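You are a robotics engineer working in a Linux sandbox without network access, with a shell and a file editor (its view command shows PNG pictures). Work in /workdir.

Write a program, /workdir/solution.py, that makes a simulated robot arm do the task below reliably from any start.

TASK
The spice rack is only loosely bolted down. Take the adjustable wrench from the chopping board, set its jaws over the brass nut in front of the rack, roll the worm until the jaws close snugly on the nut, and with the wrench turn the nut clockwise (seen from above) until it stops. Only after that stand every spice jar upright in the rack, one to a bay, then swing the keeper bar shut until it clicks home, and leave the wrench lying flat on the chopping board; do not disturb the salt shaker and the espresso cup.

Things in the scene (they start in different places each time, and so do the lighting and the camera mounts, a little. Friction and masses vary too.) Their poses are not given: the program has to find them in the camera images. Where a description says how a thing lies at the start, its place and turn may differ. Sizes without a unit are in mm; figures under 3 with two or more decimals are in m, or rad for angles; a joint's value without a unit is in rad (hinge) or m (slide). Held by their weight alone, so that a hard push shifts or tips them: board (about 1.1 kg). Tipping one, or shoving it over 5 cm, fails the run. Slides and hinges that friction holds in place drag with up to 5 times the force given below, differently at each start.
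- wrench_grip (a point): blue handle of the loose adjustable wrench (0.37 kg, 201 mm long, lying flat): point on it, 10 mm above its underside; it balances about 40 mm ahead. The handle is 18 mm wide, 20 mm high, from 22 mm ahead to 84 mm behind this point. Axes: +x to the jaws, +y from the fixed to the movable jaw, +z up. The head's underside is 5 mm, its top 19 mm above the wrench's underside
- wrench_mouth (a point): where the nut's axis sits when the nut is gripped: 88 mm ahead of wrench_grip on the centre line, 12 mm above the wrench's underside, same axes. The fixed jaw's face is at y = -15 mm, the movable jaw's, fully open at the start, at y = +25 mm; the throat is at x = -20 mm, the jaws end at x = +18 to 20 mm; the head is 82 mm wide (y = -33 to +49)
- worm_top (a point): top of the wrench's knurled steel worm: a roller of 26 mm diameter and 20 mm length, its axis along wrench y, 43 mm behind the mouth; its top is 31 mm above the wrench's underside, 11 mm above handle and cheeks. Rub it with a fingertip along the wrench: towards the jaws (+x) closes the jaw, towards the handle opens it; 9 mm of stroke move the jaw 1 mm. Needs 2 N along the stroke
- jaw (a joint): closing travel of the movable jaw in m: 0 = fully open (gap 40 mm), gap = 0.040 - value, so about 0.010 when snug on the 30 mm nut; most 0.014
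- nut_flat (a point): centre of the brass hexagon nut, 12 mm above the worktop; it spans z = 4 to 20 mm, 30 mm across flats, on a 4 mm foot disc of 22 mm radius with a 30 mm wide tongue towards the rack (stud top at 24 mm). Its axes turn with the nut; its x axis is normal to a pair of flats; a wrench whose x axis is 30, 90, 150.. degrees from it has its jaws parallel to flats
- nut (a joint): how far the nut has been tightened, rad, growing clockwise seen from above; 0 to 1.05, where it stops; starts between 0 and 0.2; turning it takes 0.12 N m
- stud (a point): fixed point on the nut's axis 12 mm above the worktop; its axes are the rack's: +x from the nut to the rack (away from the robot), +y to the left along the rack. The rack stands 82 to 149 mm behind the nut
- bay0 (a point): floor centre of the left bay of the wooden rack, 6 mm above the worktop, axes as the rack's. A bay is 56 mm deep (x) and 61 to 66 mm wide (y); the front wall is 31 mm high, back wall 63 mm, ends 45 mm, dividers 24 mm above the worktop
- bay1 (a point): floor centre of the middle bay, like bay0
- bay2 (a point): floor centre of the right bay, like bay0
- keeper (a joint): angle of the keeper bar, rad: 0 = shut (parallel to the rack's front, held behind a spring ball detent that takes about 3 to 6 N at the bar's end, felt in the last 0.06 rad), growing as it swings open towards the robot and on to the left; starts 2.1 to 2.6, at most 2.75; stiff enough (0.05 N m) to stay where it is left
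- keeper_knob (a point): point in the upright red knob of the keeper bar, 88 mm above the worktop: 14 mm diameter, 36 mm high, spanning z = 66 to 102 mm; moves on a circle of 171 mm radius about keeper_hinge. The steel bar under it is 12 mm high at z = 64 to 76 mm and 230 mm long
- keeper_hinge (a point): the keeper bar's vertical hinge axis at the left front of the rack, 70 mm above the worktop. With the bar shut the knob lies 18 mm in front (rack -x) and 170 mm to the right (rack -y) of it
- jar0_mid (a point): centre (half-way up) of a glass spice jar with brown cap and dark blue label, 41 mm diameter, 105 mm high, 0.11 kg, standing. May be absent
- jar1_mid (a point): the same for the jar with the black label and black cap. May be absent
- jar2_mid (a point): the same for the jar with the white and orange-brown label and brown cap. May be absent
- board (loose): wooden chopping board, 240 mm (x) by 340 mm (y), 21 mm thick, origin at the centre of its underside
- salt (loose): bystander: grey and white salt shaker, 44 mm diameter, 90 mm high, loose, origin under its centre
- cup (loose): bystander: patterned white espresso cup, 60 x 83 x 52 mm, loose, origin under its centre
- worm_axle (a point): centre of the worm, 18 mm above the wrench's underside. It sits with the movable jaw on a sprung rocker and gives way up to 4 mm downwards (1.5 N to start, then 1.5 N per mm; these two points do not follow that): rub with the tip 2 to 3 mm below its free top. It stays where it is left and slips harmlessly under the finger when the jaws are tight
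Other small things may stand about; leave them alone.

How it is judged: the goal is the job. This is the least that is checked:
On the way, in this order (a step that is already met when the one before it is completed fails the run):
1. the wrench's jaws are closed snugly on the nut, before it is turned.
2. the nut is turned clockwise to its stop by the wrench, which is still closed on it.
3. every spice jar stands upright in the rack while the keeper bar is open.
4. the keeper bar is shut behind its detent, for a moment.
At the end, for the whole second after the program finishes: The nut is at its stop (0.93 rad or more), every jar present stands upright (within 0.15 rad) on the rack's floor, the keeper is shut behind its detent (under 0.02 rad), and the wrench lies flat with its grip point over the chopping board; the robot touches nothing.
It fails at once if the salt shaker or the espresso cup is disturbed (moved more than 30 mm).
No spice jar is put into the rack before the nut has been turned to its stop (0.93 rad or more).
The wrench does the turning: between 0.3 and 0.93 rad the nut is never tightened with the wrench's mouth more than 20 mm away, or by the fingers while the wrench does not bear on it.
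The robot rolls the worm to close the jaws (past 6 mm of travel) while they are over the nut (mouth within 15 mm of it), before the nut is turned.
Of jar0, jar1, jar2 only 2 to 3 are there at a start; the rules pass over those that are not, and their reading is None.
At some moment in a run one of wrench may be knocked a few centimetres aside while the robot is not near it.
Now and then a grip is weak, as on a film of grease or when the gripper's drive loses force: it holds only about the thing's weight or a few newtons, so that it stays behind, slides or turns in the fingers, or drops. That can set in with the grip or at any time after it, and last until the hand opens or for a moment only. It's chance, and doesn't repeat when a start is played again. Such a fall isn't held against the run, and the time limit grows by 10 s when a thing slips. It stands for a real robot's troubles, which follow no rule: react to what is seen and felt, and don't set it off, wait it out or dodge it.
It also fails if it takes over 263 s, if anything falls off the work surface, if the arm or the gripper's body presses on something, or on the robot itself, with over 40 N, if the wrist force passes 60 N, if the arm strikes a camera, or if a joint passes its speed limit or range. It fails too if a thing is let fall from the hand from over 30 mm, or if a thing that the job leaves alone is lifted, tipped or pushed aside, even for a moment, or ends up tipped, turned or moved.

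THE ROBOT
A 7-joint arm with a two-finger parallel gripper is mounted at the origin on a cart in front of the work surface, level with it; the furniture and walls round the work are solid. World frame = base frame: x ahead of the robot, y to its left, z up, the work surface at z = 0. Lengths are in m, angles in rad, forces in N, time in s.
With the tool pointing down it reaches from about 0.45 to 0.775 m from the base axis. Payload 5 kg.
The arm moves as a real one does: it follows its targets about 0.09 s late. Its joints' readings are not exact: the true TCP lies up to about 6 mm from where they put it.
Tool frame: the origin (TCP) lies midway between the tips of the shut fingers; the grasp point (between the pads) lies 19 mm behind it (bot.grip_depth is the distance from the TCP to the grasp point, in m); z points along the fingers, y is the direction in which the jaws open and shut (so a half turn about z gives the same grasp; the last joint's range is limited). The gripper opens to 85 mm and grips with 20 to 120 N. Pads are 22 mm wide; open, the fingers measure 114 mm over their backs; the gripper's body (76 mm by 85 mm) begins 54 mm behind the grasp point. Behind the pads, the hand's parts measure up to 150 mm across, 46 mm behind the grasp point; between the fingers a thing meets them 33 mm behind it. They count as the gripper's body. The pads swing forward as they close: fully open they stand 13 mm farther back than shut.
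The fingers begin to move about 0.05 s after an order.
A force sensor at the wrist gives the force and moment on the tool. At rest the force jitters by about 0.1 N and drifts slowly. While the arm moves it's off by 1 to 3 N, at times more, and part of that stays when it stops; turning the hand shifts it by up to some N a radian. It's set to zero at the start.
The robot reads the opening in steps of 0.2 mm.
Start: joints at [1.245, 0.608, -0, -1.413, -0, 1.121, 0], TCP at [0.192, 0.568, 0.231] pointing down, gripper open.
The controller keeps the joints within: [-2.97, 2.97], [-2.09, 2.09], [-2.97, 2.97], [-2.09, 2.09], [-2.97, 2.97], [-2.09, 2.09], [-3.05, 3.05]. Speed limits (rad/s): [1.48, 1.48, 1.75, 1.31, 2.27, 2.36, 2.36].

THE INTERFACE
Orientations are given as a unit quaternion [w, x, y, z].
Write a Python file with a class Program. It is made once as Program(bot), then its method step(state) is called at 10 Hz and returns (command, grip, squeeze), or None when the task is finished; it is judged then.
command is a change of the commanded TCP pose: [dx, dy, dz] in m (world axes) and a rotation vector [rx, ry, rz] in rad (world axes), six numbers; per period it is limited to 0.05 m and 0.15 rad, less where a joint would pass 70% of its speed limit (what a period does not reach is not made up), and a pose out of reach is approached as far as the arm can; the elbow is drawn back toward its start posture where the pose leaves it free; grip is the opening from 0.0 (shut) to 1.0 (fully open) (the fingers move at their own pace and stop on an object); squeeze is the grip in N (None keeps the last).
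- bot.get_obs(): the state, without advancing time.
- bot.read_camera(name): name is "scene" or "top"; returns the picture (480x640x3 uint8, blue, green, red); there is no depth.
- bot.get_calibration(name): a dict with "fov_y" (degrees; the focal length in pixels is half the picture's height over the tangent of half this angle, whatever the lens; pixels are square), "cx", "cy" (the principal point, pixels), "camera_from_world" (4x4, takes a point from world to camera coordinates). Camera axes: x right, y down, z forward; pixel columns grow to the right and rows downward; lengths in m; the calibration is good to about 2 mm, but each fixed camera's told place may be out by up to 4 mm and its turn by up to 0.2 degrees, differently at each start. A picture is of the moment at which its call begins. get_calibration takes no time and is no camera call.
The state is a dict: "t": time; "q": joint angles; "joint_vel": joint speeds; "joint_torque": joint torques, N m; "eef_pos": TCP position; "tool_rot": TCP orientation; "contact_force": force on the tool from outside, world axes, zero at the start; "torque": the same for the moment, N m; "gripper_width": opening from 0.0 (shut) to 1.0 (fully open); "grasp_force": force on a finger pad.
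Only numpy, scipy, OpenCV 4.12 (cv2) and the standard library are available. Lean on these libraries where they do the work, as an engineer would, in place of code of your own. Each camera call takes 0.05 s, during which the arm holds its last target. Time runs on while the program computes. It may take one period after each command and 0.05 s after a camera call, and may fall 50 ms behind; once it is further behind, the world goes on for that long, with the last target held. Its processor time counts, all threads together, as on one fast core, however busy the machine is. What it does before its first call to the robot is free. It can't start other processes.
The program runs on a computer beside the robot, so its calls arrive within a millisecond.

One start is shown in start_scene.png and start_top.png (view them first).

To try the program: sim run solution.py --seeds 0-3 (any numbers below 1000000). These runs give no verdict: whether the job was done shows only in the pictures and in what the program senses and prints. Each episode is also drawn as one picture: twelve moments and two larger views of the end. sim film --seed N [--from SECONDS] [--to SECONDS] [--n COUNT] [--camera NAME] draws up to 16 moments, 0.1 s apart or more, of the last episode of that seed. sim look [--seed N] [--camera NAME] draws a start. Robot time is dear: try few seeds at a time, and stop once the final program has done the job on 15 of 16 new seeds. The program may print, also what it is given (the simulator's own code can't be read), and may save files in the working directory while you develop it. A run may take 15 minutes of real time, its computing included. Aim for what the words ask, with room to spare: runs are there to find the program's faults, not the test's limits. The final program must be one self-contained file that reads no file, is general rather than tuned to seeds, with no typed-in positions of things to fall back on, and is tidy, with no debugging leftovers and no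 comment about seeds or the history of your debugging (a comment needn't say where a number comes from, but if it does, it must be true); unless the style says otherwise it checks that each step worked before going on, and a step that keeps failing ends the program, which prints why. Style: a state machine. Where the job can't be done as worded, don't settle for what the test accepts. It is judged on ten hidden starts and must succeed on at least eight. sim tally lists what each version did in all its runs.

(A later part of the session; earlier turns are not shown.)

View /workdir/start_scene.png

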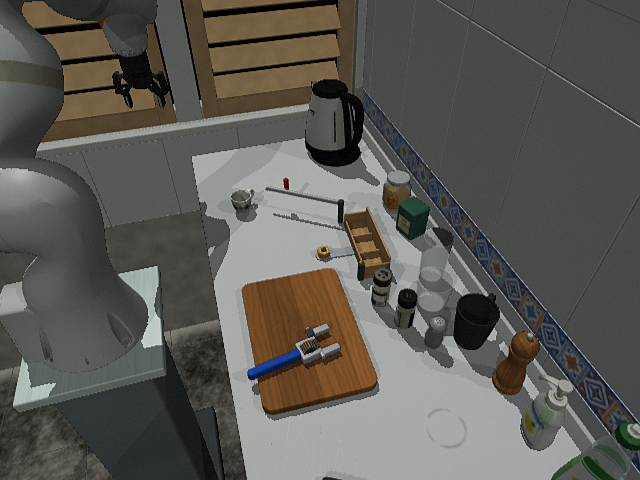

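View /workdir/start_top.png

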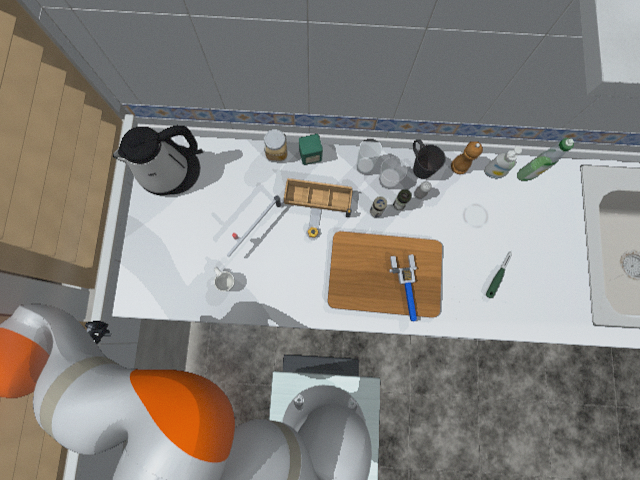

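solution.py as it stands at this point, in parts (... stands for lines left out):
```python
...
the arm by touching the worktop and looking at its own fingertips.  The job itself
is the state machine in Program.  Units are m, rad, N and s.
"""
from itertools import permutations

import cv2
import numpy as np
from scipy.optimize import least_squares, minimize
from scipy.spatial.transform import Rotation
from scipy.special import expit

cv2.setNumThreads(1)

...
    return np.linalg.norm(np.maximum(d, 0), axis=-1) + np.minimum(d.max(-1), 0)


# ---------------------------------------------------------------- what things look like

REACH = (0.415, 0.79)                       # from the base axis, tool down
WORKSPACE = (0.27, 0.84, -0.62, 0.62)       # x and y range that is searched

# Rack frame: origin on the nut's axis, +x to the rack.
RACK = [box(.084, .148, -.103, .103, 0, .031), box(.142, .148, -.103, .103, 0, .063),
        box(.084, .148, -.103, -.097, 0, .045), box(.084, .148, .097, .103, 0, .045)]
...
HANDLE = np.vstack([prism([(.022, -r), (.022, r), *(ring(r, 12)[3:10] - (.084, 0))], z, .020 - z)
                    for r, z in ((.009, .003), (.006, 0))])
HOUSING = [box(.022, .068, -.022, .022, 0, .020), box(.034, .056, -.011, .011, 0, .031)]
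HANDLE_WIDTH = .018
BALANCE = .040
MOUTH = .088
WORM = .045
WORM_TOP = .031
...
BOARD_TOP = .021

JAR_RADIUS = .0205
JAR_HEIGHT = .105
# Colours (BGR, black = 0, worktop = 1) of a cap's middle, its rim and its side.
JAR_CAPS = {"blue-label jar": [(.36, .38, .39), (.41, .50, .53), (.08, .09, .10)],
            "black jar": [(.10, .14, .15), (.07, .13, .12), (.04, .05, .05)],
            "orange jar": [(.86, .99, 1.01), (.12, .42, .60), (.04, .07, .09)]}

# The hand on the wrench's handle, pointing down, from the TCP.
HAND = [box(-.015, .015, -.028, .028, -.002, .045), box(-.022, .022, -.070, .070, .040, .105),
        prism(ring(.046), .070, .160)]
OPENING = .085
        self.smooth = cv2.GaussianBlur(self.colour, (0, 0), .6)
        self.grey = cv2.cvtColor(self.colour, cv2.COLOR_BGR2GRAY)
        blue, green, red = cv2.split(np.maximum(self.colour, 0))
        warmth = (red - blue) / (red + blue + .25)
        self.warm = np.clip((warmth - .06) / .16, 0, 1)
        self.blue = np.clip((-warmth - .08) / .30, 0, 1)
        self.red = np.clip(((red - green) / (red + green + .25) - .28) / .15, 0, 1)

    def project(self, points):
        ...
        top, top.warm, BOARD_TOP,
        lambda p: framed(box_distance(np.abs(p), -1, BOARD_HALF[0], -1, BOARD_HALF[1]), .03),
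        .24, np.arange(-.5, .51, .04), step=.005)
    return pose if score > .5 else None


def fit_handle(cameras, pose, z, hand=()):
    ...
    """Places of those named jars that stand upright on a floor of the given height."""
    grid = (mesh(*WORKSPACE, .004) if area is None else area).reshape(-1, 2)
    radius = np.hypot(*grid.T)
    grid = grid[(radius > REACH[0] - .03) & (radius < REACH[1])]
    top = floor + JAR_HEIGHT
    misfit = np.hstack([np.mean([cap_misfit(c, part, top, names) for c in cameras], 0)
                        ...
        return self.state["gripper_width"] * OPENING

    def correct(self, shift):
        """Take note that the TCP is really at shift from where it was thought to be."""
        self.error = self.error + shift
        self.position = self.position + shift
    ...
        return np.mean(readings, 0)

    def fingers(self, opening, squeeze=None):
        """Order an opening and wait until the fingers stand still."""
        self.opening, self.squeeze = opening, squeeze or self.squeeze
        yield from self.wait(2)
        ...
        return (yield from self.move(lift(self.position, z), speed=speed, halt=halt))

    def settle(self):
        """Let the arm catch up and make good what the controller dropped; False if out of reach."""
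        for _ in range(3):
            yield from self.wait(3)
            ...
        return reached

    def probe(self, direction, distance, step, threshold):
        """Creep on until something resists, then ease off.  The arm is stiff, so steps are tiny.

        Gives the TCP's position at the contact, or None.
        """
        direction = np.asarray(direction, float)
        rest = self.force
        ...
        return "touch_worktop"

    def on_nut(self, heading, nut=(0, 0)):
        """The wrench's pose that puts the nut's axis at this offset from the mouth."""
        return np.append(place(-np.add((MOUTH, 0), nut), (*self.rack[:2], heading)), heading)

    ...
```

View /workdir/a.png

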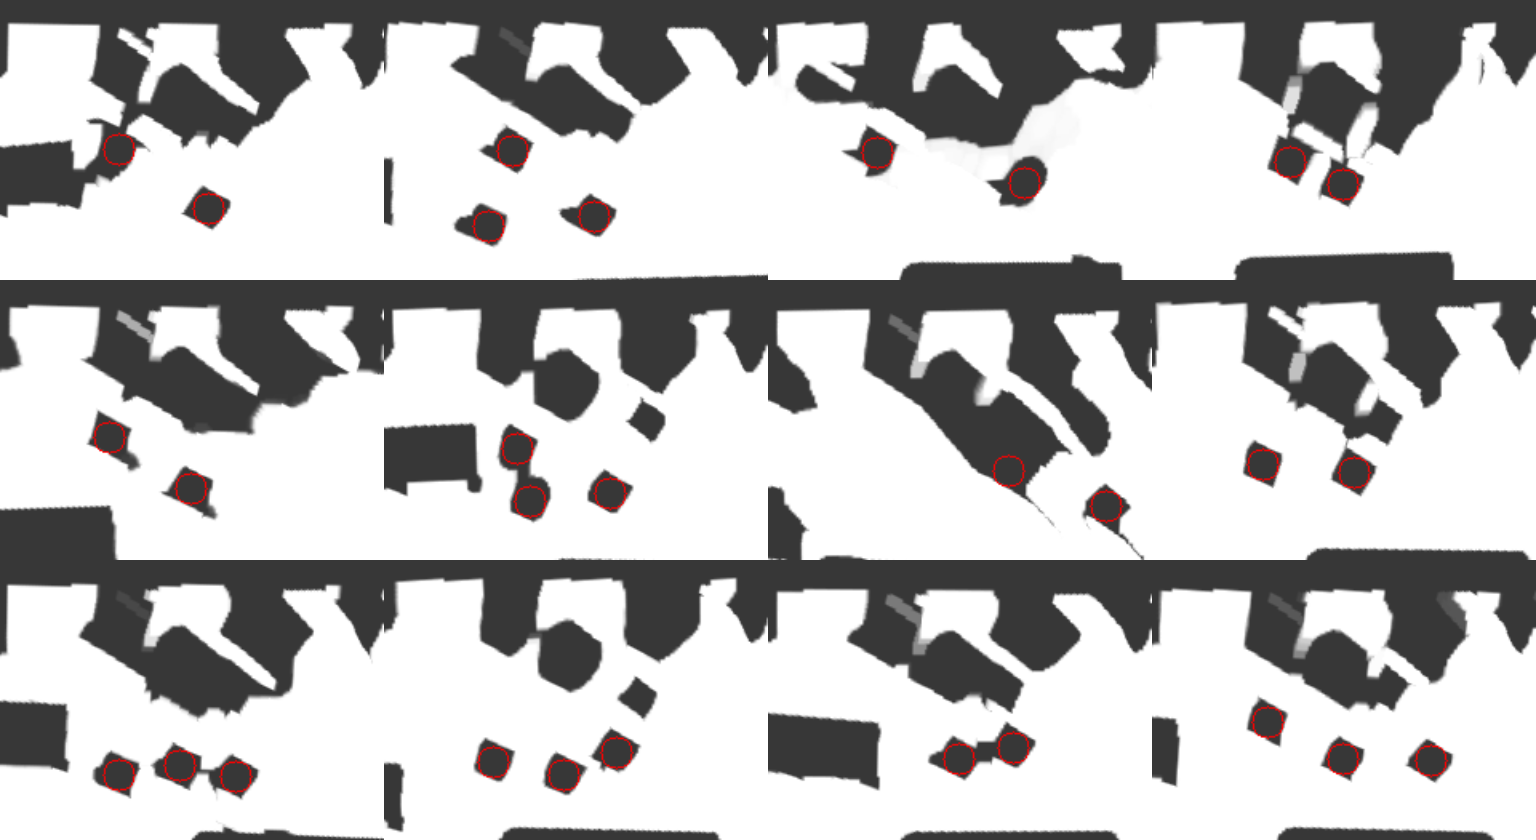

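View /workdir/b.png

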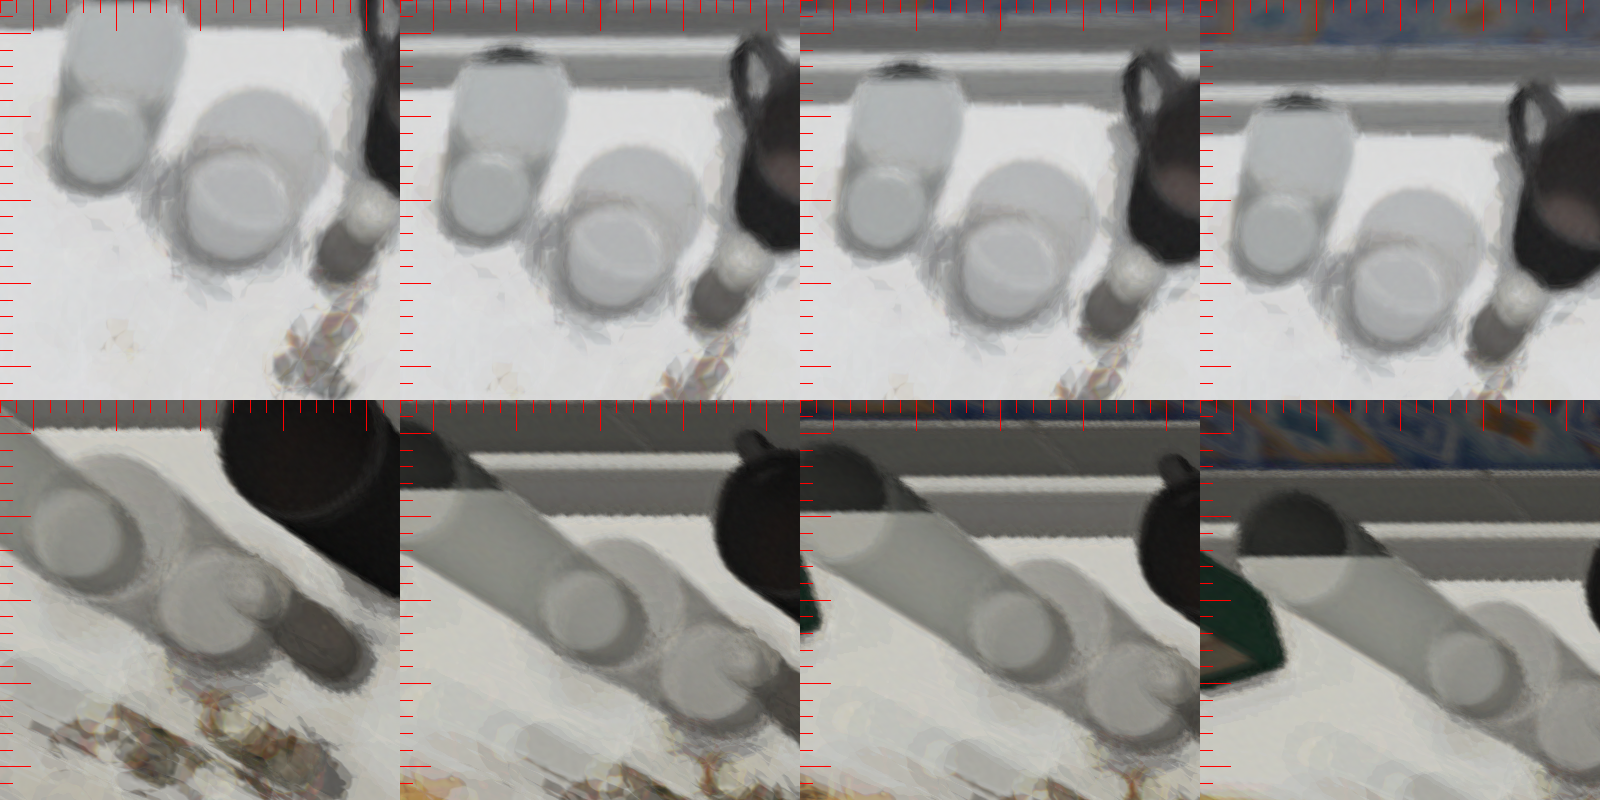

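```bash
cd /workdir; python3 - <<'E'
s=open('p1_vision.py').read()
s=s.replace('''from itertools import permutations

import cv2
import numpy as np
from scipy.optimize import least_squares, minimize
from scipy.spatial.transform import Rotation
from scipy.special import expit
''','''from collections import Counter

import cv2
import numpy as np
from scipy import ndimage
from scipy.optimize import least_squares
from scipy.spatial.transform import Rotation
from scipy.special import comb, expit
''')
s=s.replace('''

# ---------------------------------------------------------------- what things look like

REACH = (0.415, 0.79)                       # from the base axis, tool down
''','''

def capsule_distance(xy, capsules):
    """Distance of points from the nearest of some capsules (end, other end, radius)."""
    nearest = np.full(xy.shape[:-1], np.inf)
    for a, b, radius in capsules:
        span = np.subtract(b, a)
        along = np.clip((xy - a) @ span / (span @ span + 1e-12), 0, 1)
        nearest = np.minimum(nearest, np.linalg.norm(xy - a - along[..., None] * span, axis=-1) - radius)
    return nearest


# ---------------------------------------------------------------- what things look like

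REACH = (0.40, 0.78)                        # from the base axis
''')
s=s.replace('''(radius > REACH[0] - .03) & (radius < REACH[1])''','''(radius > REACH[0]) & (radius < REACH[1])''')
s=s.replace('''HANDLE_WIDTH = .018
BALANCE = .040
''','''# Discs (x, y, radius) that cover the wrench and the fingers holding it.
WRENCH_DISCS = np.array([(x, 0, .010) for x in (-.084, -.06, -.035)]
                        + [(0, y, .02) for y in (-.015, .015)]
                        + [(.04, 0, .03), (.065, -.024, .01), (.065, .04, .01), (.099, -.022, .01), (.10, .033, .01)])
BALANCE = .040
''')
s=s.replace('''JAR_HEIGHT = .105
''','''JAR_HEIGHT = .105
JAR_DISCS = np.array([(0, 0, JAR_RADIUS), (0, -.027, .014), (0, .027, .014)])     # with the fingers
''')
s=s.replace('''
# The hand on the wrench''','''
CUP_RADIUS = .030
CUP_HEIGHT = .052

# The hand on the wrench''')
s=s.replace('''    return pose if score > .5 else None
''','''    if score < .5:
        return None
    slab = box(-BOARD_HALF[0], BOARD_HALF[0], -BOARD_HALF[1], BOARD_HALF[1], 0, BOARD_TOP)
    return fit_outline([(top, top.warm)], lambda p: [place(slab, p)], pose, (.001, .001, .01))[0]


def find_cup(cameras, nut):
    """The place near the nut that looks most like the cup's rim in both pictures."""
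    grid = nut + mesh(-.26, .03, -.05, .36, .003).reshape(-1, 2)
    grid = grid[grid[:, 0] > WORKSPACE[0] + CUP_RADIUS]
    grid = grid[np.linalg.norm(grid - nut, axis=1) > .07]
    score = 0
    for camera in cameras:
        inner, rim, outer = (camera.sample(camera.grey, lift(grid[:, None] + ring(CUP_RADIUS + d, 24), CUP_HEIGHT))
                             for d in (-.006, -.001, .004))
        score = score + np.sqrt(np.abs(inner - rim) + np.abs(rim - outer)).mean(1)
    return grid[score.argmax()]


def find_clutter(cameras, grid):
    """1 where something tall may stand: both cameras see no bare worktop behind that column."""
    clutter = np.ones(grid.shape[:2])
    for camera in cameras:
        unlike = np.clip((np.abs(camera.smooth - 1).max(2) - .05) / .08, 0, 1)
        unlike = cv2.morphologyEx(unlike, cv2.MORPH_CLOSE, np.ones((5, 5)))
        for z in (.03, .045, .06, .075):
            clutter = np.minimum(clutter, camera.sample(unlike, lift(grid, z)))
    return clutter
''')
s=s.replace('''        warmth = (red - blue) / (red + blue + .25)
        self.warm = np.clip((warmth - .06) / .16, 0, 1)
        self.blue = np.clip((-warmth - .08) / .30, 0, 1)
''','''        self.warm = np.clip(((red - blue) / (red + blue + .25) - .06) / .16, 0, 1)
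        self.blue = np.clip(((blue - red) / (red + blue + .15) - .10) / .30, 0, 1)
''')
open('p1_vision.py','w').write(s)
E
cat > p2_arm.py <<'E'


# ---------------------------------------------------------------- planning

PLAN_STEP = .004
PLAN = mesh(*WORKSPACE, PLAN_STEP)          # the worktop as a grid
WRIST_HEIGHT = .30                          # above the TCP
WRIST_NEAREST = .422                        # to the base axis, with the elbow fully bent


def on_plan(values, xy):
    index = np.moveaxis((xy - PLAN[0, 0]) / PLAN_STEP, -1, 0)
    return ndimage.map_coordinates(values, index, order=1, mode="nearest")


def disc_centres(discs, poses):
    """Centres of a body's discs at each of many poses."""
    cos, sin = np.cos(poses[..., 2:]), np.sin(poses[..., 2:])
    x, y = discs[:, 0], discs[:, 1]
    return poses[..., None, :2] + np.stack([x * cos - y * sin, x * sin + y * cos], -1)


def wrist_radius(poses, lean):
    poses = np.asarray(poses)
    ahead = np.moveaxis(unit(poses[..., 2]), 0, -1)
    return np.linalg.norm(poses[..., :2] + WRIST_HEIGHT * np.sin(lean) * ahead, axis=-1)


def lean_for(*poses):
    """The least lean of the hand that keeps the wrist far enough from the base at these poses."""
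    leans = sorted(np.arange(-30, 31) / 100, key=abs)
    return max(leans, key=lambda lean: min(wrist_radius(poses, lean).min(), WRIST_NEAREST))


def plan_path(start, end, discs, room, nuisance, lean=0.0):
    """A short smooth path of poses (x, y, yaw) for a body of discs, its cost and its least clearance.

    room is the plan's distance from solid things; nuisance is what it costs to pass over it.
    """
    s, k = np.linspace(0, 1, 48)[:, None], np.arange(5)
    bezier = comb(4, k) * s ** k * (1 - s) ** (4 - k)
    best = np.linspace(start, end, 5)
    spread = np.outer([0, 1, 1, 1, 0], [.08, .08, .5])
    random = np.random.default_rng(0)
    for shrink in .65 ** np.arange(7):
        controls = best + shrink * spread * random.standard_normal((150, 5, 3))
        controls[0] = best
        paths = bezier @ controls
        centres = disc_centres(discs, paths)
        gap = (on_plan(room, centres) - discs[:, 2]).min(-1)
        toll = (1 + 30 * (np.maximum(.02 - gap, 0) / .02) ** 3 + on_plan(nuisance, centres).mean(-1)
                + 3000 * np.maximum(WRIST_NEAREST - wrist_radius(paths, lean), 0)
                + 300 * np.maximum(WORKSPACE[0] + .09 - paths[..., 0], 0))
        stride = np.linalg.norm(np.diff(paths, axis=1) * (1, 1, .08), axis=-1)
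        cost = (stride * (toll[:, 1:] + toll[:, :-1]) / 2).sum(1)
        i = cost.argmin()
        best = controls[i]
    return paths[i], cost[i], gap[i].min()


# ---------------------------------------------------------------- the arm

DOWN = np.array([0, 0, -1.0])


def pointing_down(yaw, lean=0.0):
    """Tool orientation with its x axis at yaw; a positive lean brings the wrist ahead along it."""
    return Rotation.from_euler("ZYX", [yaw, lean, np.pi])


class Arm:
    """The commanded pose, and motions as generators that yield one command per period."""

    def __init__(self, state):
        self.state = state
        self.error = np.zeros(3)        # true TCP minus the one the joints give
        self.position = self.measured
        self.yaw, self.lean = bearing(self.rotation.apply([1, 0, 0])), 0.0
        self.opening, self.squeeze = OPENING, 20.0

    @property
    def measured(self):
        return self.state["eef_pos"] + self.error

    @property
    def rotation(self):
        return Rotation.from_quat(np.roll(self.state["tool_rot"], -1))

    @property
    def pose(self):
        return np.append(self.position[:2], self.yaw)

    @property
    def force(self):
        return np.array(self.state["contact_force"])

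    @property
    def moment(self):
        """The moment on the tool, in its own axes."""
        return self.rotation.inv().apply(self.state["torque"])

    @property
    def width(self):
        return self.state["gripper_width"] * OPENING

    def correct(self, shift):
        """Take note that the TCP is really at shift from where it was thought to be."""
        self.error = self.error + shift
        self.position = self.position + shift

    def solids(self):
        tilt = Rotation.from_euler("y", self.lean)
        return [place(tilt.apply(s) + (0, 0, self.position[2]), self.pose) for s in HAND]

    def alarm(self, limit, least_width=0.0):
        """A test that fires once the moment has left its present value or the fingers have lost their load."""
        rest, strikes = self.moment, 0

        def fired():
            nonlocal strikes
            change = np.linalg.norm(self.moment - rest)
            strikes = strikes + 1 if change > limit else 0
            return strikes > 1 or change > 3 * limit or self.width < least_width

        return fired

    def command(self, position, yaw=None, lean=None):
        yaw = self.yaw if yaw is None else yaw
        lean = self.lean if lean is None else lean
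        turn = pointing_down(yaw, lean) * pointing_down(self.yaw, self.lean).inv()
        change = np.append(position - self.position, turn.as_rotvec())
        self.position, self.yaw, self.lean = np.array(position, float), yaw, lean
        return change, self.opening / OPENING, self.squeeze

    def wait(self, periods):
        for _ in range(periods):
            yield self.command(self.position)

    def resting_force(self, periods=3):
        readings = []
        for _ in range(periods):
            yield from self.wait(1)
            readings.append(self.force)
        return np.mean(readings, 0)

    def fingers(self, opening, squeeze=None):
        """Order an opening and wait until the fingers stand still."""
        self.opening, self.squeeze = opening, squeeze or self.squeeze
        yield from self.wait(1)
        for _ in range(15):
            before = self.width
            yield from self.wait(1)
            if abs(self.width - before) < .0005:
                return

    def follow(self, points, speed, halt=None):
        """Run smoothly through points (x, y, z, yaw, lean); False if halt() cut it short."""
        strides = np.diff(points, axis=0)
        lengths = np.linalg.norm(strides[:, :3], axis=1)
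        clock = np.append(0, np.cumsum(np.hypot(lengths / speed, np.hypot(*strides[:, 3:].T) / 1.2) + 1e-6))
        periods = int(np.ceil(10 * max(1.5 * clock[-1], np.sqrt(lengths.sum() / .25))))
        for s in np.arange(1, periods + 1) / periods:
            point = [np.interp(s * s * (3 - 2 * s) * clock[-1], clock, column) for column in points.T]
            yield self.command(point[:3], *point[3:])
            if halt is not None and halt():
                yield self.command(self.measured)
                return False
        return True

    def move(self, position, yaw=None, lean=None, speed=.25, halt=None):
        points = np.array([[*self.position, self.yaw, self.lean],
                           [*position, self.yaw if yaw is None else yaw, self.lean if lean is None else lean]])
        return (yield from self.follow(points, speed, halt))

    def to_height(self, z, speed=.25, halt=None):
        return (yield from self.move(lift(self.position, z), speed=speed, halt=halt))

    def trace(self, path, speed, halt=None):
        """Follow poses (x, y, yaw) at the present height and lean."""
        level = np.ones(len(path))
        points = np.c_[path[:, :2], level * self.position[2], path[:, 2], level * self.lean]
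        return (yield from self.follow(points, speed, halt))

    def settle(self):
        """Let the arm catch up and make good what the controller dropped; False if out of reach."""
        for _ in range(3):
            yield from self.wait(3)
            shift = self.position - self.measured
            twist = (pointing_down(self.yaw, self.lean) * self.rotation.inv()).as_rotvec()
            if np.linalg.norm(shift) < .0005 and np.linalg.norm(twist) < .003:
                return True
            for _ in range(5):
                yield np.append(shift, twist) / 5, self.opening / OPENING, self.squeeze
        return False

    def swing(self, position, yaw, lean=0.0):
        """Go round the robot's base to a pose; False if it is out of reach."""
        ends = [(np.hypot(*p[:2]), bearing(p), p[2], *turn)
                for p, turn in ((self.position, (self.yaw, self.lean)), (position, (yaw, lean)))]
        points = np.linspace(*ends, 30)
        points[:, :2] = points[:, :1] * unit(points[:, 1]).T
        yield from self.follow(points, .4)
        return (yield from self.settle())

    def probe(self, direction, distance, step, threshold):
        """Creep on until something resists, then ease off.  The arm is stiff, so steps are tiny.

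        Gives the TCP's position at the contact, or None.
        """
        rest = self.force
        count = int(np.ceil(distance / step))
        for _ in range(count):
            yield self.command(self.position + direction * distance / count)
            if (rest - self.force) @ direction > threshold:
                contact = self.measured
                yield self.command(contact - direction * .0005)
                yield from self.wait(1)
                return contact
            rest += .1 * (self.force - rest)
        return None

    def lower(self, stages, threshold=3.0):
        """Probe downwards in stages (down to this height, with this step); gives the contact's height."""
        yield from self.wait(2)
        for z, step in stages:
            contact = yield from self.probe(DOWN, self.position[2] - z, step, threshold)
            if contact is not None:
                return contact[2]
        return None
E
cat > p3_job.py <<'E'


# ---------------------------------------------------------------- the job

TRAVEL_HEIGHT = .15         # the fingertips clear the jars and the keeper
WRENCH_CARRY = .034         # the wrench's underside clears the board and the nut
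PAD_CLEARANCE = .003        # of the fingertips over whatever the wrench lies on
OVER_WRENCH = .045          # the fingertips clear a wrench on the worktop
NUT_CENTRED = (.006, .005)  # the nut's axis from the mouth, clear of the throat and both open jaws
JAR_GRIP = .061             # the TCP over a held jar's base
JAR_OPENING = .062
WALL_CLEARING = .038        # a jar's base clears the rack's front wall
GATE = .049                 # rack x at which a jar waits in front of its bay
MAX_SETBACKS = 4            # per state


class Setback(Exception):
    """A step did not work.  The machine goes on in the given state, or ends if there is none."""

    def __init__(self, why, state=None):
        super().__init__(why)
        self.state = state


class Program:
    """The state machine.  A state is a generator of commands that returns the next state."""

    def __init__(self, bot):
        self.bot = bot
        self.arm = None
        self.nut_tight = False
        self.machine = self.run()

    def step(self, state):
        if self.arm is None:
            self.arm = Arm(state)
        self.arm.state = state
        return next(self.machine, None)

    def run(self):
        state, setbacks = self.survey, Counter()
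        while state is not None:
            name = state.__name__
            print(f"{self.arm.state['t']:6.1f} s  {name}")
            try:
                state = yield from state()
            except Setback as setback:
                setbacks[name] += 1
                state = setback.state if setbacks[name] <= MAX_SETBACKS else None
                print(f"          {'giving up' if state is None else 'setback'}: {setback}")

    # ------------------------------------------------------------ what is known of the scene

    def look(self):
        self.scene.update(self.bot.read_camera("scene"))

    def look_from_aside(self):
        """Take the arm out of both cameras' way and look."""
        yield from self.arm.to_height(max(TRAVEL_HEIGHT, self.arm.position[2]))
        yield from self.arm.swing(*self.lookout)
        self.top.update(self.bot.read_camera("top"))
        self.look()

    def hover(self, pose, z, lean=0.0):
        """Bring the empty hand over a pose, high enough to pass over everything on the way."""
        arm = self.arm
        yield from arm.to_height(max(TRAVEL_HEIGHT, arm.position[2]))
        if not (yield from arm.swing(lift(pose, TRAVEL_HEIGHT), pose[2], lean)):
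            raise Setback(f"the arm cannot reach {pose[:2].round(3)}")
        yield from arm.to_height(z)

    def board_distance(self, xy):
        return box_distance(np.abs(local(xy, self.board)), -1, BOARD_HALF[0], -1, BOARD_HALF[1])

    def nut_distance(self, xy):
        """Distance from the nut, its foot disc and the tongue."""
        return capsule_distance(local(xy, self.rack), [((0, 0), (0, 0), .022), ((0, 0), (.084, 0), .015)])

    def room(self, xy, without=None):
        """Distance from the rack, its posts, the cup and the standing jars."""
        posts = [(p, p, .009) for p in place([HINGE, LATCH], self.rack)]
        jars = [(p, p, JAR_RADIUS) for name, p in self.jars.items() if name != without]
        others = capsule_distance(xy, [(self.cup, self.cup, CUP_RADIUS), *posts, *jars])
        return np.minimum(others, box_distance(local(xy, self.rack), .084, .148, -.103, .103))

    def on_nut(self, heading, nut=(0, 0)):
        """The wrench's pose that puts the nut's axis at this offset from the mouth."""
        return np.append(place(-np.add((MOUTH, 0), nut), (*self.rack[:2], heading)), heading)

    def sweep_clearance(self, last_heading, turn):
        """The least gap around the handle on a turn of the nut that ends at last_heading."""
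        handle = np.array([place([(x, 0) for x in np.linspace(-.084, -.03, 5)], self.on_nut(last_heading + a))
                           for a in np.linspace(0, turn, 20)])
        return np.minimum(self.room(handle), self.board_distance(handle)).min() - .009

    def support(self, wrench):
        """Height of the level surface under a wrench at this pose; None if it lies across something."""
        if self.board_distance(place((BALANCE, 0), wrench)) < -.008:
            return BOARD_TOP
        centres = disc_centres(WRENCH_DISCS, wrench)
        gaps = np.minimum(self.board_distance(centres), self.nut_distance(centres)) - WRENCH_DISCS[:, 2]
        return 0.0 if gaps.min() > 0 else None

    def see_wrench(self, pose, z):
        """The wrench's pose near the expected one, seen past the hand; None if it is not there."""
        self.look()
        seen, overlap = fit_handle([self.scene], pose, z, self.arm.solids())
        print('          see', ((seen - pose) * 1e3).round(1), round(overlap, 2))  # DEV
        return seen if overlap > .7 else None

    # ------------------------------------------------------------ states: getting to know the scene

    def survey(self):
        arm = self.arm
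        self.lookout = arm.position, arm.yaw
        yield from arm.wait(1)
        self.top, self.scene = (Camera(self.bot.get_calibration(name), self.bot.read_camera(name))
                                for name in ("top", "scene"))
        cameras = [self.top, self.scene]
        told = self.top.origin.copy()
        rack, self.board = find_rack(*cameras), find_board(self.top)
        self.jars = find_jars(cameras, list(JAR_CAPS))
        wrench = find_wrench(*cameras)
        if rack is None or self.board is None or wrench is None or len(self.jars) < 2:
            raise Setback("the rack, the board, the wrench or the jars are not to be seen", self.survey)
        self.rack, phase = rack
        self.wrench, self.wrench_z = wrench
        self.jar_names = list(self.jars)
        self.cup = find_cup(cameras, self.rack[:2])
        self.clutter = find_clutter(cameras, PLAN) * (self.room(PLAN) > .014) * (self.board_distance(PLAN) > 0)
        # Until the arm has been gauged, the best guess at the truth is midway between the cameras.
        arm.correct((self.top.origin - told) / 2)

        # The jaws fit the nut every 60 degrees; the handle must stay clear of the cup and the board.
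        turn = NUT_TRAVEL + min(phase, 0)
        stops = [self.rack[2] + a - NUT_TRAVEL for a in (np.pi / 6, np.pi / 2)]
        self.stop_heading = max(stops, key=lambda h: min(self.sweep_clearance(h, turn), .03))
        self.heading = self.stop_heading + NUT_TRAVEL + phase
        print('          ', self.rack, round(phase, 3), 'h', round(self.heading, 2), self.board, self.wrench, self.jars, self.cup, [round(self.sweep_clearance(h, turn), 3) for h in stops])  # DEV
        if self.sweep_clearance(self.stop_heading, turn) < -.003:
            raise Setback("there is no room to swing the wrench between the cup and the board")
        return self.touch_worktop

    def touch_worktop(self):
        """Find the worktop's height for the arm, close to where the wrench will lie."""
        arm = self.arm
        spots = place(ring(.07, 24), self.rack)
        spots = spots[(np.hypot(*spots.T) > WRIST_NEAREST) & (self.room(spots) > .05)
                      & (self.board_distance(spots) > .025)]
        spot = min(spots, key=lambda p: np.linalg.norm(p - self.on_nut(self.heading)[:2]))
        arm.opening = 0
        yield from self.hover(np.append(spot, self.heading), .009)
        height = yield from arm.lower([(-.010, .0003)])
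        if height is None:
            raise Setback("the worktop is not where it should be")
        arm.correct(DOWN * height)
        return self.pick_wrench

    # ------------------------------------------------------------ states: handling the wrench

    def locate_wrench(self):
        yield from self.look_from_aside()
        wrench = find_wrench(self.top, self.scene)
        if wrench is None:
            raise Setback("the wrench is not to be seen", self.locate_wrench)
        self.wrench, self.wrench_z = wrench
        print('          ', wrench, self.support(self.wrench))  # DEV
        if self.nut_tight and self.wrench_put_away():
            return self.locate_jars
        return self.pick_wrench

    def wrench_put_away(self):
        return self.board_distance(place([(0, 0), (BALANCE, 0)], self.wrench)).max() < -.02

    def wrench_grasp(self, z):
        """Where along the handle to grip, how wide to open and how low to go, to miss the board's edge."""
        for along in (0, -.02, -.04, -.06):
            for opening in (.055, .036):
                fingers = place(mesh(-.014, .015, -1, 1.1, .007) * (1, opening / 2 + .018) + (along, 0), self.wrench)
                floor = BOARD_TOP if self.board_distance(fingers).min() < 0 else 0.0
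                if floor < z + .009:
                    return along, opening, max(floor, z) + PAD_CLEARANCE
        raise Setback("the wrench lies too close against the board to be gripped")

    def pick_wrench(self):
        arm = self.arm
        support = self.support(self.wrench)
        z = max(self.wrench_z - .003, 0) if support is None else support
        along, arm.opening, grip_z = self.wrench_grasp(z)
        lean = lean_for(np.append(place((along, 0), self.wrench), self.wrench[2]),
                        self.board if self.nut_tight else self.on_nut(self.heading, NUT_CENTRED))
        hand = np.append(place((along, 0), self.wrench), self.wrench[2])
        if np.linalg.norm(hand[:2] - arm.position[:2]) < .03:
            yield from arm.move(lift(hand, z + .055), hand[2], lean)
        else:
            yield from self.hover(hand, z + .055, lean)
        yield from arm.wait(1)
        if support is not None:
            seen = self.see_wrench(self.wrench, z)
            if seen is None or np.linalg.norm((seen - self.wrench) * (1, 1, .1)) > .012:
                raise Setback("the wrench is no longer where it was", self.locate_wrench)
            hand = np.append(place((along, 0), seen), seen[2])
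        grip_z += .012 * abs(lean)
        yield from arm.move(lift(hand, z + .035), hand[2])
        if not (yield from arm.to_height(grip_z, .06, arm.alarm(.3))):
            raise Setback("a finger met something beside the wrench", self.locate_wrench)
        self.slide, self.drop = -along, grip_z - z
        self.held_true = support is not None and along == 0
        return self.lift_wrench

    def lift_wrench(self):
        """Close on the handle, raise the wrench and make sure that it hangs level."""
        arm = self.arm
        yield from arm.wait(1)
        yield from arm.fingers(0, 90)
        if not .012 < arm.width < .022:
            yield from arm.fingers(.045)
            raise Setback("the fingers missed the wrench's handle", self.locate_wrench)
        raised = yield from arm.to_height(WRENCH_CARRY + self.drop + (0 if self.held_true else .01), .05,
                                          arm.alarm(5.0, .010))
        yield from arm.wait(3)
        if not raised or arm.width < .010 or (self.held_true and self.see_held() is None):
            raise Setback("the wrench did not come up level", self.lay_wrench)
        return self.gauge_arm if self.held_true and not self.nut_tight else self.return_wrench

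    def see_held(self):
        """The middle of the held wrench's handle as the camera sees it; None if it is not level in the hand."""
        arm = self.arm
        seen = self.see_wrench(np.append(place((self.slide, 0), arm.pose), arm.yaw), arm.position[2] - self.drop)
        if seen is None or abs(seen[2] - arm.yaw) > .04:
            return None
        return place((-.05, 0), seen)

    def carry_wrench(self, goal):
        """Carry the wrench low, round whatever stands in the way, until the hand is at goal."""
        arm = self.arm
        path, _, gap = plan_path(arm.pose, goal, WRENCH_DISCS + (self.slide, 0, 0), self.room(PLAN),
                                 3 * self.clutter, arm.lean)
        print('          gap', round(gap, 3), 'lean', arm.lean)  # DEV
        arrived = yield from arm.trace(path, .18, arm.alarm(.11, .010))
        if not arrived or not (yield from arm.settle()):
            raise Setback("the wrench slipped or caught on the way", self.lay_wrench)

    def gauge_arm(self):
        """Look at the held wrench at two headings: that tells the arm's error from the wrench's place in the hand."""
        arm = self.arm
        over_nut = self.on_nut(self.heading, NUT_CENTRED)
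        aside = over_nut + (0, 0, .9 if self.heading < 1 else -.9)
        aside[:2] *= max(1, (WRIST_NEAREST + .003) / np.hypot(*aside[:2]))
        design, seen = [], []
        for goal in (aside, over_nut):
            yield from self.carry_wrench(goal)
            middle = self.see_held()
            if middle is None:
                raise Setback("the wrench has turned in the fingers", self.lay_wrench)
            design.append(np.c_[np.eye(2), unit(arm.yaw)])
            seen.append(middle - place((-.05, 0), arm.pose))
        fit, misfit = np.linalg.lstsq(np.vstack(design), np.concatenate(seen), rcond=None)[:2]
        print('          fit', fit * 1e3, misfit ** .5 * 1e3, (arm.error + lift(fit, 0)) * 1e3)  # DEV
        if misfit[0] > .003 ** 2 or np.abs(fit).max() > .02:
            raise Setback("the wrench has shifted in the fingers", self.lay_wrench)
        arm.correct(lift(fit, 0))
        self.slide = fit[2]
        return self.seat_wrench

    def seat_wrench(self):
        """Lower the open jaws over the nut, then feel for the throat and the fixed jaw."""
        arm = self.arm
        ahead, left = (lift(unit(self.heading + a), 0) for a in (0, np.pi / 2))
        hand = place((-self.slide, 0), self.on_nut(self.heading, NUT_CENTRED))
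        alarm = arm.alarm(.15, .010)
        steady = ((yield from arm.move(lift(hand, arm.position[2]), speed=.05, halt=alarm))
                  and (yield from arm.to_height(.019 + self.drop, .05, alarm)))
        height = None
        if steady:
            height = yield from arm.lower([(self.drop + z, step) for z, step in
                                           ((.011, .001), (.003, .002), (-.003, .0003))])
        print('          down', height)  # DEV
        if height is None or height > self.drop + .004:
            raise Setback("the jaws did not go down over the nut", self.back_off_nut)
        yield from arm.to_height(height + .001)
        for direction, back in ((ahead, .0005), (left, .0002)):
            p0 = arm.position  # DEV
            yield from arm.move(arm.position + .002 * direction)
            contact = yield from arm.probe(direction, .011, .0004, 2.0)
            if contact is None:
                raise Setback("the nut is not to be felt between the jaws", self.back_off_nut)
            print('          felt', (contact - p0) @ direction * 1e3)  # DEV
            yield from arm.move(contact - back * direction)
        yield from arm.to_height(height + .0004)
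        yield from arm.fingers(.032)
        yield from arm.to_height(OVER_WRENCH)
        if not self.wrench_on_nut(self.heading, .12):
            raise Setback("the wrench does not lie squarely on the nut", self.locate_wrench)
        return self.close_jaws

    def wrench_on_nut(self, heading, tolerance):
        """Look whether the wrench lies round the nut at about this heading, and note its pose."""
        seen = self.see_wrench(self.on_nut(heading), 0)
        if seen is None:
            return False
        self.wrench, self.wrench_z = seen, 0.0
        return np.linalg.norm(local(self.rack[:2], seen) - (MOUTH, 0)) < .011 and abs(seen[2] - heading) < tolerance

    def back_off_nut(self):
        """Take the wrench clear of the nut after a failed seating, so that it can be gripped afresh."""
        arm = self.arm
        yield from arm.to_height(WRENCH_CARRY + self.drop, .05)
        yield from arm.wait(3)
        if arm.width < .010 or self.see_held() is None:
            return self.lay_wrench
        return self.return_wrench

    def return_wrench(self):
        heading = np.clip(self.arm.yaw, -1.0, 1.0)
        goal = np.append(self.board[:2] - (self.slide + .01) * unit(heading), heading)
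        goal[:2] *= max(1, (WRIST_NEAREST + .01) / wrist_radius(goal, self.arm.lean))
        yield from self.carry_wrench(goal)
        return self.lay_wrench

    def lay_wrench(self):
        """Set the wrench down where it is; a light grip lets it turn flat if it hangs askew."""
        arm = self.arm
        pose = np.append(place((self.slide, 0), arm.pose), arm.yaw)
        support = self.support(pose)
        if arm.width > .010:
            arm.squeeze = 20
            stages = [(BOARD_TOP + .003, .0015), (BOARD_TOP - .003, .0004), (.003, .001), (-.001, .0004)]
            if support == BOARD_TOP:
                stages = stages[:2]
            yield from arm.lower([(self.drop + z, step) for z, step in stages], 9.0)
        yield from arm.fingers(.036)
        yield from arm.to_height(BOARD_TOP + .055)
        seen = None if support is None else self.see_wrench(pose, support)
        if seen is None or self.support(seen) != support:
            return self.locate_wrench
        self.wrench = seen
        if self.nut_tight and self.wrench_put_away():
            return self.choose_jar
        return self.pick_wrench

    # ------------------------------------------------------------ states: the worm and the nut

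    def rub_worm(self, sense):
        """One stroke over the worm, towards the jaws if sense is 1.  Gives the drag and the pressure felt."""
        arm = self.arm
        start, end = (place((WORM + sense * x, 0), self.wrench) for x in (-.008, .014))
        lean = lean_for(np.append(start, self.wrench[2]), np.append(end, self.wrench[2]))
        clear, pressed = WORM_TOP + .003 + .012 * abs(lean), WORM_TOP - .0025
        yield from arm.move(lift(start, max(arm.position[2], clear)), self.wrench[2], lean)
        yield from arm.to_height(clear)
        rest = yield from arm.resting_force(2)
        yield from arm.to_height(pressed)
        yield from arm.wait(1)
        felt = []
        for point in np.linspace(start, end, 7)[1:]:
            yield arm.command(lift(point, pressed))
            felt.append(arm.force - rest)
        print('          rub', (np.array(felt)[:, :2] @ unit(arm.yaw)).round(1), np.array(felt)[:, 2].round(1))  # DEV
        yield from arm.to_height(clear)
        felt = np.mean(felt[-3:], 0)
        return -sense * felt[:2] @ unit(arm.yaw), felt[2]

    def close_jaws(self):
        """Roll the worm until it stops turning, when the finger drags over it far harder."""
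        self.arm.opening, self.arm.squeeze = 0, 40
        yield from self.arm.wait(2)
        drags = []
        for _ in range(10):
            drag, pressure = yield from self.rub_worm(1)
            if not self.wrench_on_nut(self.heading, .2) or pressure < 1.5:
                raise Setback("the finger is not rubbing the worm of a seated wrench", self.locate_wrench)
            drags.append(drag)
            if len(drags) >= 5 and drag > np.median(drags[:3]) + 1.5:
                return self.turn_nut
        raise Setback("the jaws do not come tight on the nut")

    def turn_nut(self):
        """Push the handle round between loose fingers, which leaves the nut to fix the centre."""
        arm = self.arm
        heading = self.wrench[2]
        grip = local(self.wrench[:2], (*self.rack[:2], heading))
        play = .004

        def hand(angle):
            return np.append(place(grip + (0, play), (*self.rack[:2], angle)), angle)

        lean = lean_for(*map(hand, np.linspace(heading, self.stop_heading, 5)))
        z = .005 + .012 * abs(lean)
        yield from arm.to_height(OVER_WRENCH)
        arm.opening = .032
        yield from arm.move(lift(self.wrench, OVER_WRENCH), heading, lean)
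        if not (yield from arm.to_height(z, .08, arm.alarm(.3))):
            raise Setback("a finger met the wrench's handle from above")
        yield from arm.fingers(.018 + 2 * play)
        rest = yield from arm.resting_force(2)
        yield from arm.move(lift(hand(heading), z), speed=.02)
        pushes, stopped = [], False
        while not stopped and heading > self.stop_heading - .12:
            near_stop = heading < self.stop_heading + .10
            heading -= .006 if near_stop else .02
            yield arm.command(lift(hand(heading), z), heading)
            pushes.append(-local(arm.force - rest, (0, 0, heading))[1])
            stopped = pushes[-1] > (np.median(pushes) + 7 if near_stop else 22)
        print('          stop', round(heading - self.stop_heading, 3), np.median(pushes).round(1), np.round(pushes[-8:], 1))  # DEV
        yield from arm.move(lift(hand(heading + .04), z), heading + .04)
        yield from arm.fingers(.032)
        yield from arm.to_height(OVER_WRENCH)
        if not stopped or not self.wrench_on_nut(self.stop_heading, .08):
            raise Setback("the nut's stop was not felt where it should be")
        self.nut_tight = True
        return self.free_wrench

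    def free_wrench(self):
        """Roll the jaws open a little and take hold of the handle again."""
        arm = self.arm
        arm.opening = 0
        yield from arm.wait(2)
        for _ in range(2):
            yield from self.rub_worm(-1)
            seen = self.see_wrench(self.wrench, 0)
            if seen is None:
                raise Setback("the wrench has moved off the nut", self.locate_wrench)
            self.wrench = seen
        hand = np.append(place((0, -.0015), self.wrench), self.wrench[2])
        lean = lean_for(hand)
        yield from arm.to_height(OVER_WRENCH)
        arm.opening = .034
        yield from arm.move(lift(hand, OVER_WRENCH), hand[2], lean)
        self.slide, self.drop, self.held_true = 0.0, PAD_CLEARANCE + .012 * abs(lean), True
        if not (yield from arm.to_height(self.drop, .08, arm.alarm(.3))):
            raise Setback("a finger met the wrench's handle from above", self.locate_wrench)
        return self.lift_wrench

    # ------------------------------------------------------------ states: the jars

    def bay_of(self, xy):
        """The bay in which a jar at xy stands, or None."""
        near = np.flatnonzero((np.abs(local(xy, self.rack) - BAYS) < (.014, .02)).all(1))
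        return near[0] if len(near) else None

    def locate_jars(self):
        yield from self.look_from_aside()
        cameras = [self.top, self.scene]
        bays = place(BAYS[:, None, None] + mesh(-.012, .013, -.016, .017, .002), self.rack)
        self.jars = find_jars(cameras, self.jar_names, BAY_FLOOR, bays)
        for floor in (0, BOARD_TOP):
            missing = [name for name in self.jar_names if name not in self.jars]
            if missing:
                self.jars.update(find_jars(cameras, missing, floor))
        print('          ', {n: local(p, self.rack) for n, p in self.jars.items()})  # DEV
        missing = [name for name in self.jar_names if name not in self.jars]
        if missing:
            raise Setback(f"the {missing[0]} is not standing anywhere")
        if all(self.bay_of(xy) is not None for xy in self.jars.values()):
            return self.shut_keeper
        return self.choose_jar

    def choose_jar(self):
        """Take the jar with the freest grasp and way next, to the farthest empty bay."""
        taken = {name: self.bay_of(xy) for name, xy in self.jars.items()}
        loose = [name for name, bay in taken.items() if bay is None]
        if not loose:
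            return self.locate_jars
        self.bay = [bay for bay in range(len(BAYS)) if bay not in taken.values()][-len(loose)]
        gate = place((GATE, BAYS[self.bay, 1]), self.rack)
        low_things = np.minimum(self.board_distance(PLAN), np.linalg.norm(PLAN - self.rack[:2], axis=-1) - .018)
        clutter = ndimage.gaussian_filter(self.clutter, 2)
        nuisance = 30 * clutter + 4 * (low_things < JAR_RADIUS + .005)
        wrench = [(p, p, r) for p, r in zip(disc_centres(WRENCH_DISCS, self.wrench), WRENCH_DISCS[:, 2])]
        yaws = np.radians(np.arange(-90, 90, 5))
        fingers = np.array([(x, side * (JAR_OPENING / 2 + y), 0)
                            for x in (-.011, .011) for y in (.002, .018) for side in (-1, 1)])
        options = []
        for name in loose:
            yield from self.arm.wait(1)
            tips = disc_centres(fingers, np.c_[np.tile(self.jars[name], (len(yaws), 1)), yaws])
            crowding = (3 * (np.maximum(.025 - self.room(tips, name), 0) / .025) ** 2
                        + on_plan(clutter, tips)).sum(1) + .05 * np.abs(yaws)
            yaw = yaws[crowding.argmin()]
            last_yaw = self.rack[2] + np.copysign(np.pi / 2, yaw)
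            room = np.minimum(self.room(PLAN, name), capsule_distance(PLAN, wrench))
            path, cost, gap = plan_path((*self.jars[name], yaw), (*gate, last_yaw), JAR_DISCS, room, nuisance)
            print('          ', name, round(yaw, 2), crowding.min().round(2), round(cost, 2), round(gap, 3))  # DEV
            options.append((cost + crowding.min(), name, path))
        _, self.jar, self.jar_path = min(options, key=lambda option: option[0])
        crosses = on_plan(low_things, self.jar_path[:, :2]).min() < JAR_RADIUS + .005
        self.jar_carry = .031 if crosses else .010
        return self.pick_jar

    def pick_jar(self):
        arm = self.arm
        arm.opening = JAR_OPENING
        yield from self.hover(self.jar_path[0], JAR_HEIGHT + .012)
        if not (yield from arm.to_height(JAR_GRIP, .07, arm.alarm(.2))):
            raise Setback("a finger met something beside the jar", self.locate_jars)
        yield from arm.fingers(0, 20)
        if abs(arm.width - 2 * JAR_RADIUS) > .005:
            yield from arm.fingers(JAR_OPENING)
            raise Setback("the fingers missed the jar", self.locate_jars)
        return self.carry_jar

    def carry_jar(self):
        """Carry the jar low to the front of its bay, then lift it over the wall."""
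        arm = self.arm
        yield from arm.to_height(JAR_GRIP + self.jar_carry, .06)
        yield from arm.wait(2)
        alarm = arm.alarm(.12, .034)
        if not ((yield from arm.trace(self.jar_path, .14, alarm)) and (yield from arm.settle())
                and (yield from arm.to_height(JAR_GRIP + WALL_CLEARING, .08, alarm))):
            raise Setback("the jar slipped or caught on the way", self.set_jar_down)
        gate = arm.position
        if not (yield from arm.move(lift(place(BAYS[self.bay], self.rack), gate[2]), speed=.06, halt=alarm)):
            yield from arm.move(gate, speed=.06)
            raise Setback("the jar caught on the rack's wall", self.set_jar_down)
        return self.stand_jar

    def stand_jar(self):
        arm = self.arm
        floor = JAR_GRIP + BAY_FLOOR
        height = yield from arm.lower([(floor + .003, .002), (floor - .003, .0004)])
        held = arm.width > .034
        print('          floor', height and height - floor, arm.width)  # DEV
        yield from arm.fingers(.056)
        self.jars[self.jar] = arm.position[:2]
        yield from arm.to_height(TRAVEL_HEIGHT)
        if height is None or abs(height - floor) > .004 or not held:
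            raise Setback("the jar was not felt to meet the bay's floor", self.locate_jars)
        return self.choose_jar

    def set_jar_down(self):
        arm = self.arm
        if arm.width > .034:
            yield from arm.lower([(JAR_GRIP - .002, .001)])
        yield from arm.fingers(JAR_OPENING)
        return self.locate_jars

    # ------------------------------------------------------------ states: the keeper and the last look

    def shut_keeper(self):
        """Push the knob round with the back of the shut fingers, on through the detent to the stop."""
        arm = self.arm
        angle = find_keeper([self.top, self.scene], self.rack)
        if angle is None:
            raise Setback("the keeper's knob is not to be seen", self.locate_jars)
        hinge = place(HINGE, self.rack)
        behind_knob = KNOB - (.007 + .0135, 0)

        def hand(a):
            return np.append(place(behind_knob, (*hinge, self.rack[2] - a)), self.rack[2] + np.pi / 2 - a)

        arc = np.array([hand(a) for a in np.linspace(max(angle, .1) + .09, .13, 40)])
        lean = min(lean_for(*arc), 0) or lean_for(*arc)
        arm.opening, arm.squeeze = 0, 60
        yield from self.hover(arc[0], .083, lean)
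        rest = yield from arm.resting_force(2)
        if not (yield from arm.trace(arc, .14, lambda: np.linalg.norm(arm.force - rest) > 12)):
            raise Setback("the keeper bar met something", self.locate_jars)
        yield from arm.settle()
        rest = yield from arm.resting_force(2)
        log = []  # DEV
        for a in np.arange(.13, -.06, -.004):
            yield arm.command(lift(hand(a), arm.position[2]), hand(a)[2])
            log.append((rest - arm.force)[:2] @ unit(self.rack[2]))  # DEV
            if (rest - arm.force)[:2] @ unit(self.rack[2]) > 16:
                break
        else:
            a = None
        print('          keeper', angle, a, np.round(log, 1))  # DEV
        yield from arm.move(lift(hand(.08), arm.position[2]))
        if a is None:
            raise Setback("the keeper's stop was not felt", self.locate_jars)
        return self.inspect

    def inspect(self):
        yield from self.look_from_aside()
        cameras = [self.top, self.scene]
        angle = find_keeper(cameras, self.rack)
        wrench = find_wrench(*cameras)
        print('          ', angle, wrench)  # DEV
        if angle is None or angle > .03:
            raise Setback("the keeper is not shut", self.shut_keeper)
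        bays = place(BAYS[:, None, None] + mesh(-.012, .013, -.016, .017, .002), self.rack)
        if len(find_jars(cameras, self.jar_names, BAY_FLOOR, bays)) < len(self.jar_names):
            raise Setback("a jar no longer stands in its bay")
        if wrench is not None:
            self.wrench, self.wrench_z = wrench
        if wrench is None or not self.wrench_put_away():
            raise Setback("the wrench is not on the board", self.locate_wrench)
        print("          done: nut tight, jars racked, keeper shut, wrench on the board")
        return None
E
cat > build.sh <<'E'
cd /workdir; cat p1_vision.py p2_arm.py p3_job.py > full.py; grep -v '# DEV$' full.py > solution.py; cat full.py dev_tail.py > dev.py
E
sh build.sh; sim run dev.py --seeds 12
```

```text
seed 12: ran (131.29 s, 1.64 s of it while the program computed)
  peaks (forces smoothed over 0.04 s; joint_speed as a share of its limit): {'wrist_N': 44.45, 'joint_speed': 0.44}
  printed:
       0.0 s  survey
               [ 0.5145  0.24   -0.069 ] -0.139 h 1.36 [ 0.4182 -0.203  -0.0334] [ 0.4056 -0.2826  0.9388] {'blue-label jar': array([ 0.604, -0.031]), 'black jar': array([ 0.617, -0.197]), 'orange jar': array([ 0.661, -0.251])} [0.3595 0.334 ] [np.float64(-0.03), np.float64(0.072)]
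       0.1 s  touch_worktop
       6.7 s  pick_wrench
              see [0.1 0.5 1.4] 0.91
      11.8 s  lift_wrench
              see [ 0.4 -0.5  0.3] 0.91
      13.1 s  gauge_arm
              gap -0.014 lean 0.0
              see [-10.6   3.3  53.8] 0.38
              setback: the wrench has turned in the fingers
      17.6 s  lay_wrench
      21.9 s  locate_wrench
               (array([0.5016, 0.1544, 0.5106]), np.float64(0.005733099866885158)) None
      25.1 s  pick_wrench
      30.0 s  lift_wrench
      32.1 s  return_wrench
              gap -0.014 lean 0.0
      35.8 s  lay_wrench
              see [  0.7  -0.2 -14.3] 0.91
      39.1 s  pick_wrench
              see [0.  0.1 0.9] 0.91
      40.6 s  lift_wrench
              see [-0.   0.6 -5.3] 0.91
      41.9 s  gauge_arm
              gap -0.014 lean 0.0
              see [-10.    3.8  43.7] 0.35
              setback: the wrench has turned in the fingers
      45.7 s  lay_wrench
      49.9 s  locate_wrench
               (array([0.5008, 0.1507, 0.5113]), np.float64(0.005547056740935586)) None
      53.1 s  pick_wrench
      58.0 s  lift_wrench
      60.1 s  return_wrench
              gap -0.013 lean 0.0
      63.8 s  lay_wrench
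              see [  0.8   0.3 -16.4] 0.91
      67.1 s  pick_wrench
              see [0.1 0.  0.2] 0.91
      68.6 s  lift_wrench
              see [-0.2  0.6 -3.8] 0.91
      69.9 s  gauge_arm
              gap -0.014 lean 0.0
              see [-10.7   3.7  54.1] 0.36
              setback: the wrench has turned in the fingers
      73.7 s  lay_wrench
      78.0 s  locate_wrench
               (array([0.5009, 0.1507, 0.5118]), np.float64(0.0055208816175832095)) None
      81.2 s  pick_wrench
      86.1 s  lift_wrench
      88.2 s  return_wrench
              gap -0.013 lean 0.0
      91.9 s  lay_wrench
              see [  0.8   0.3 -16.6] 0.91
      95.2 s  pick_wrench
              see [ 0.  0. -0.] 0.91
      96.7 s  lift_wrench
              see [-0.4  0.4 -4.7] 0.91
      98.0 s  gauge_arm
              gap -0.014 lean 0.0
              see [-10.2   3.   40.8] 0.35
              setback: the wrench has turned in the fingers
     101.8 s  lay_wrench
     106.1 s  locate_wrench
               (array([0.5009, 0.1507, 0.512 ]), np.float64(0.005557771277684032)) None
     109.3 s  pick_wrench
     114.1 s  lift_wrench
     116.2 s  return_wrench
              gap -0.013 lean 0.0
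     119.9 s  lay_wrench
              see [  0.7  -0.3 -14.1] 0.91
     123.2 s  pick_wrench
              see [0.  0.  0.2] 0.91
     124.7 s  lift_wrench
              see [-0.4  0.6  0.8] 0.91
     126.0 s  gauge_arm
              gap -0.014 lean 0.0
              see [-10.4   3.2  46. ] 0.35
              giving up: the wrench has turned in the fingers
    log 0.03611
seed 12 drawn, picture: /workdir/pics/film_43_12.png
1 run
```

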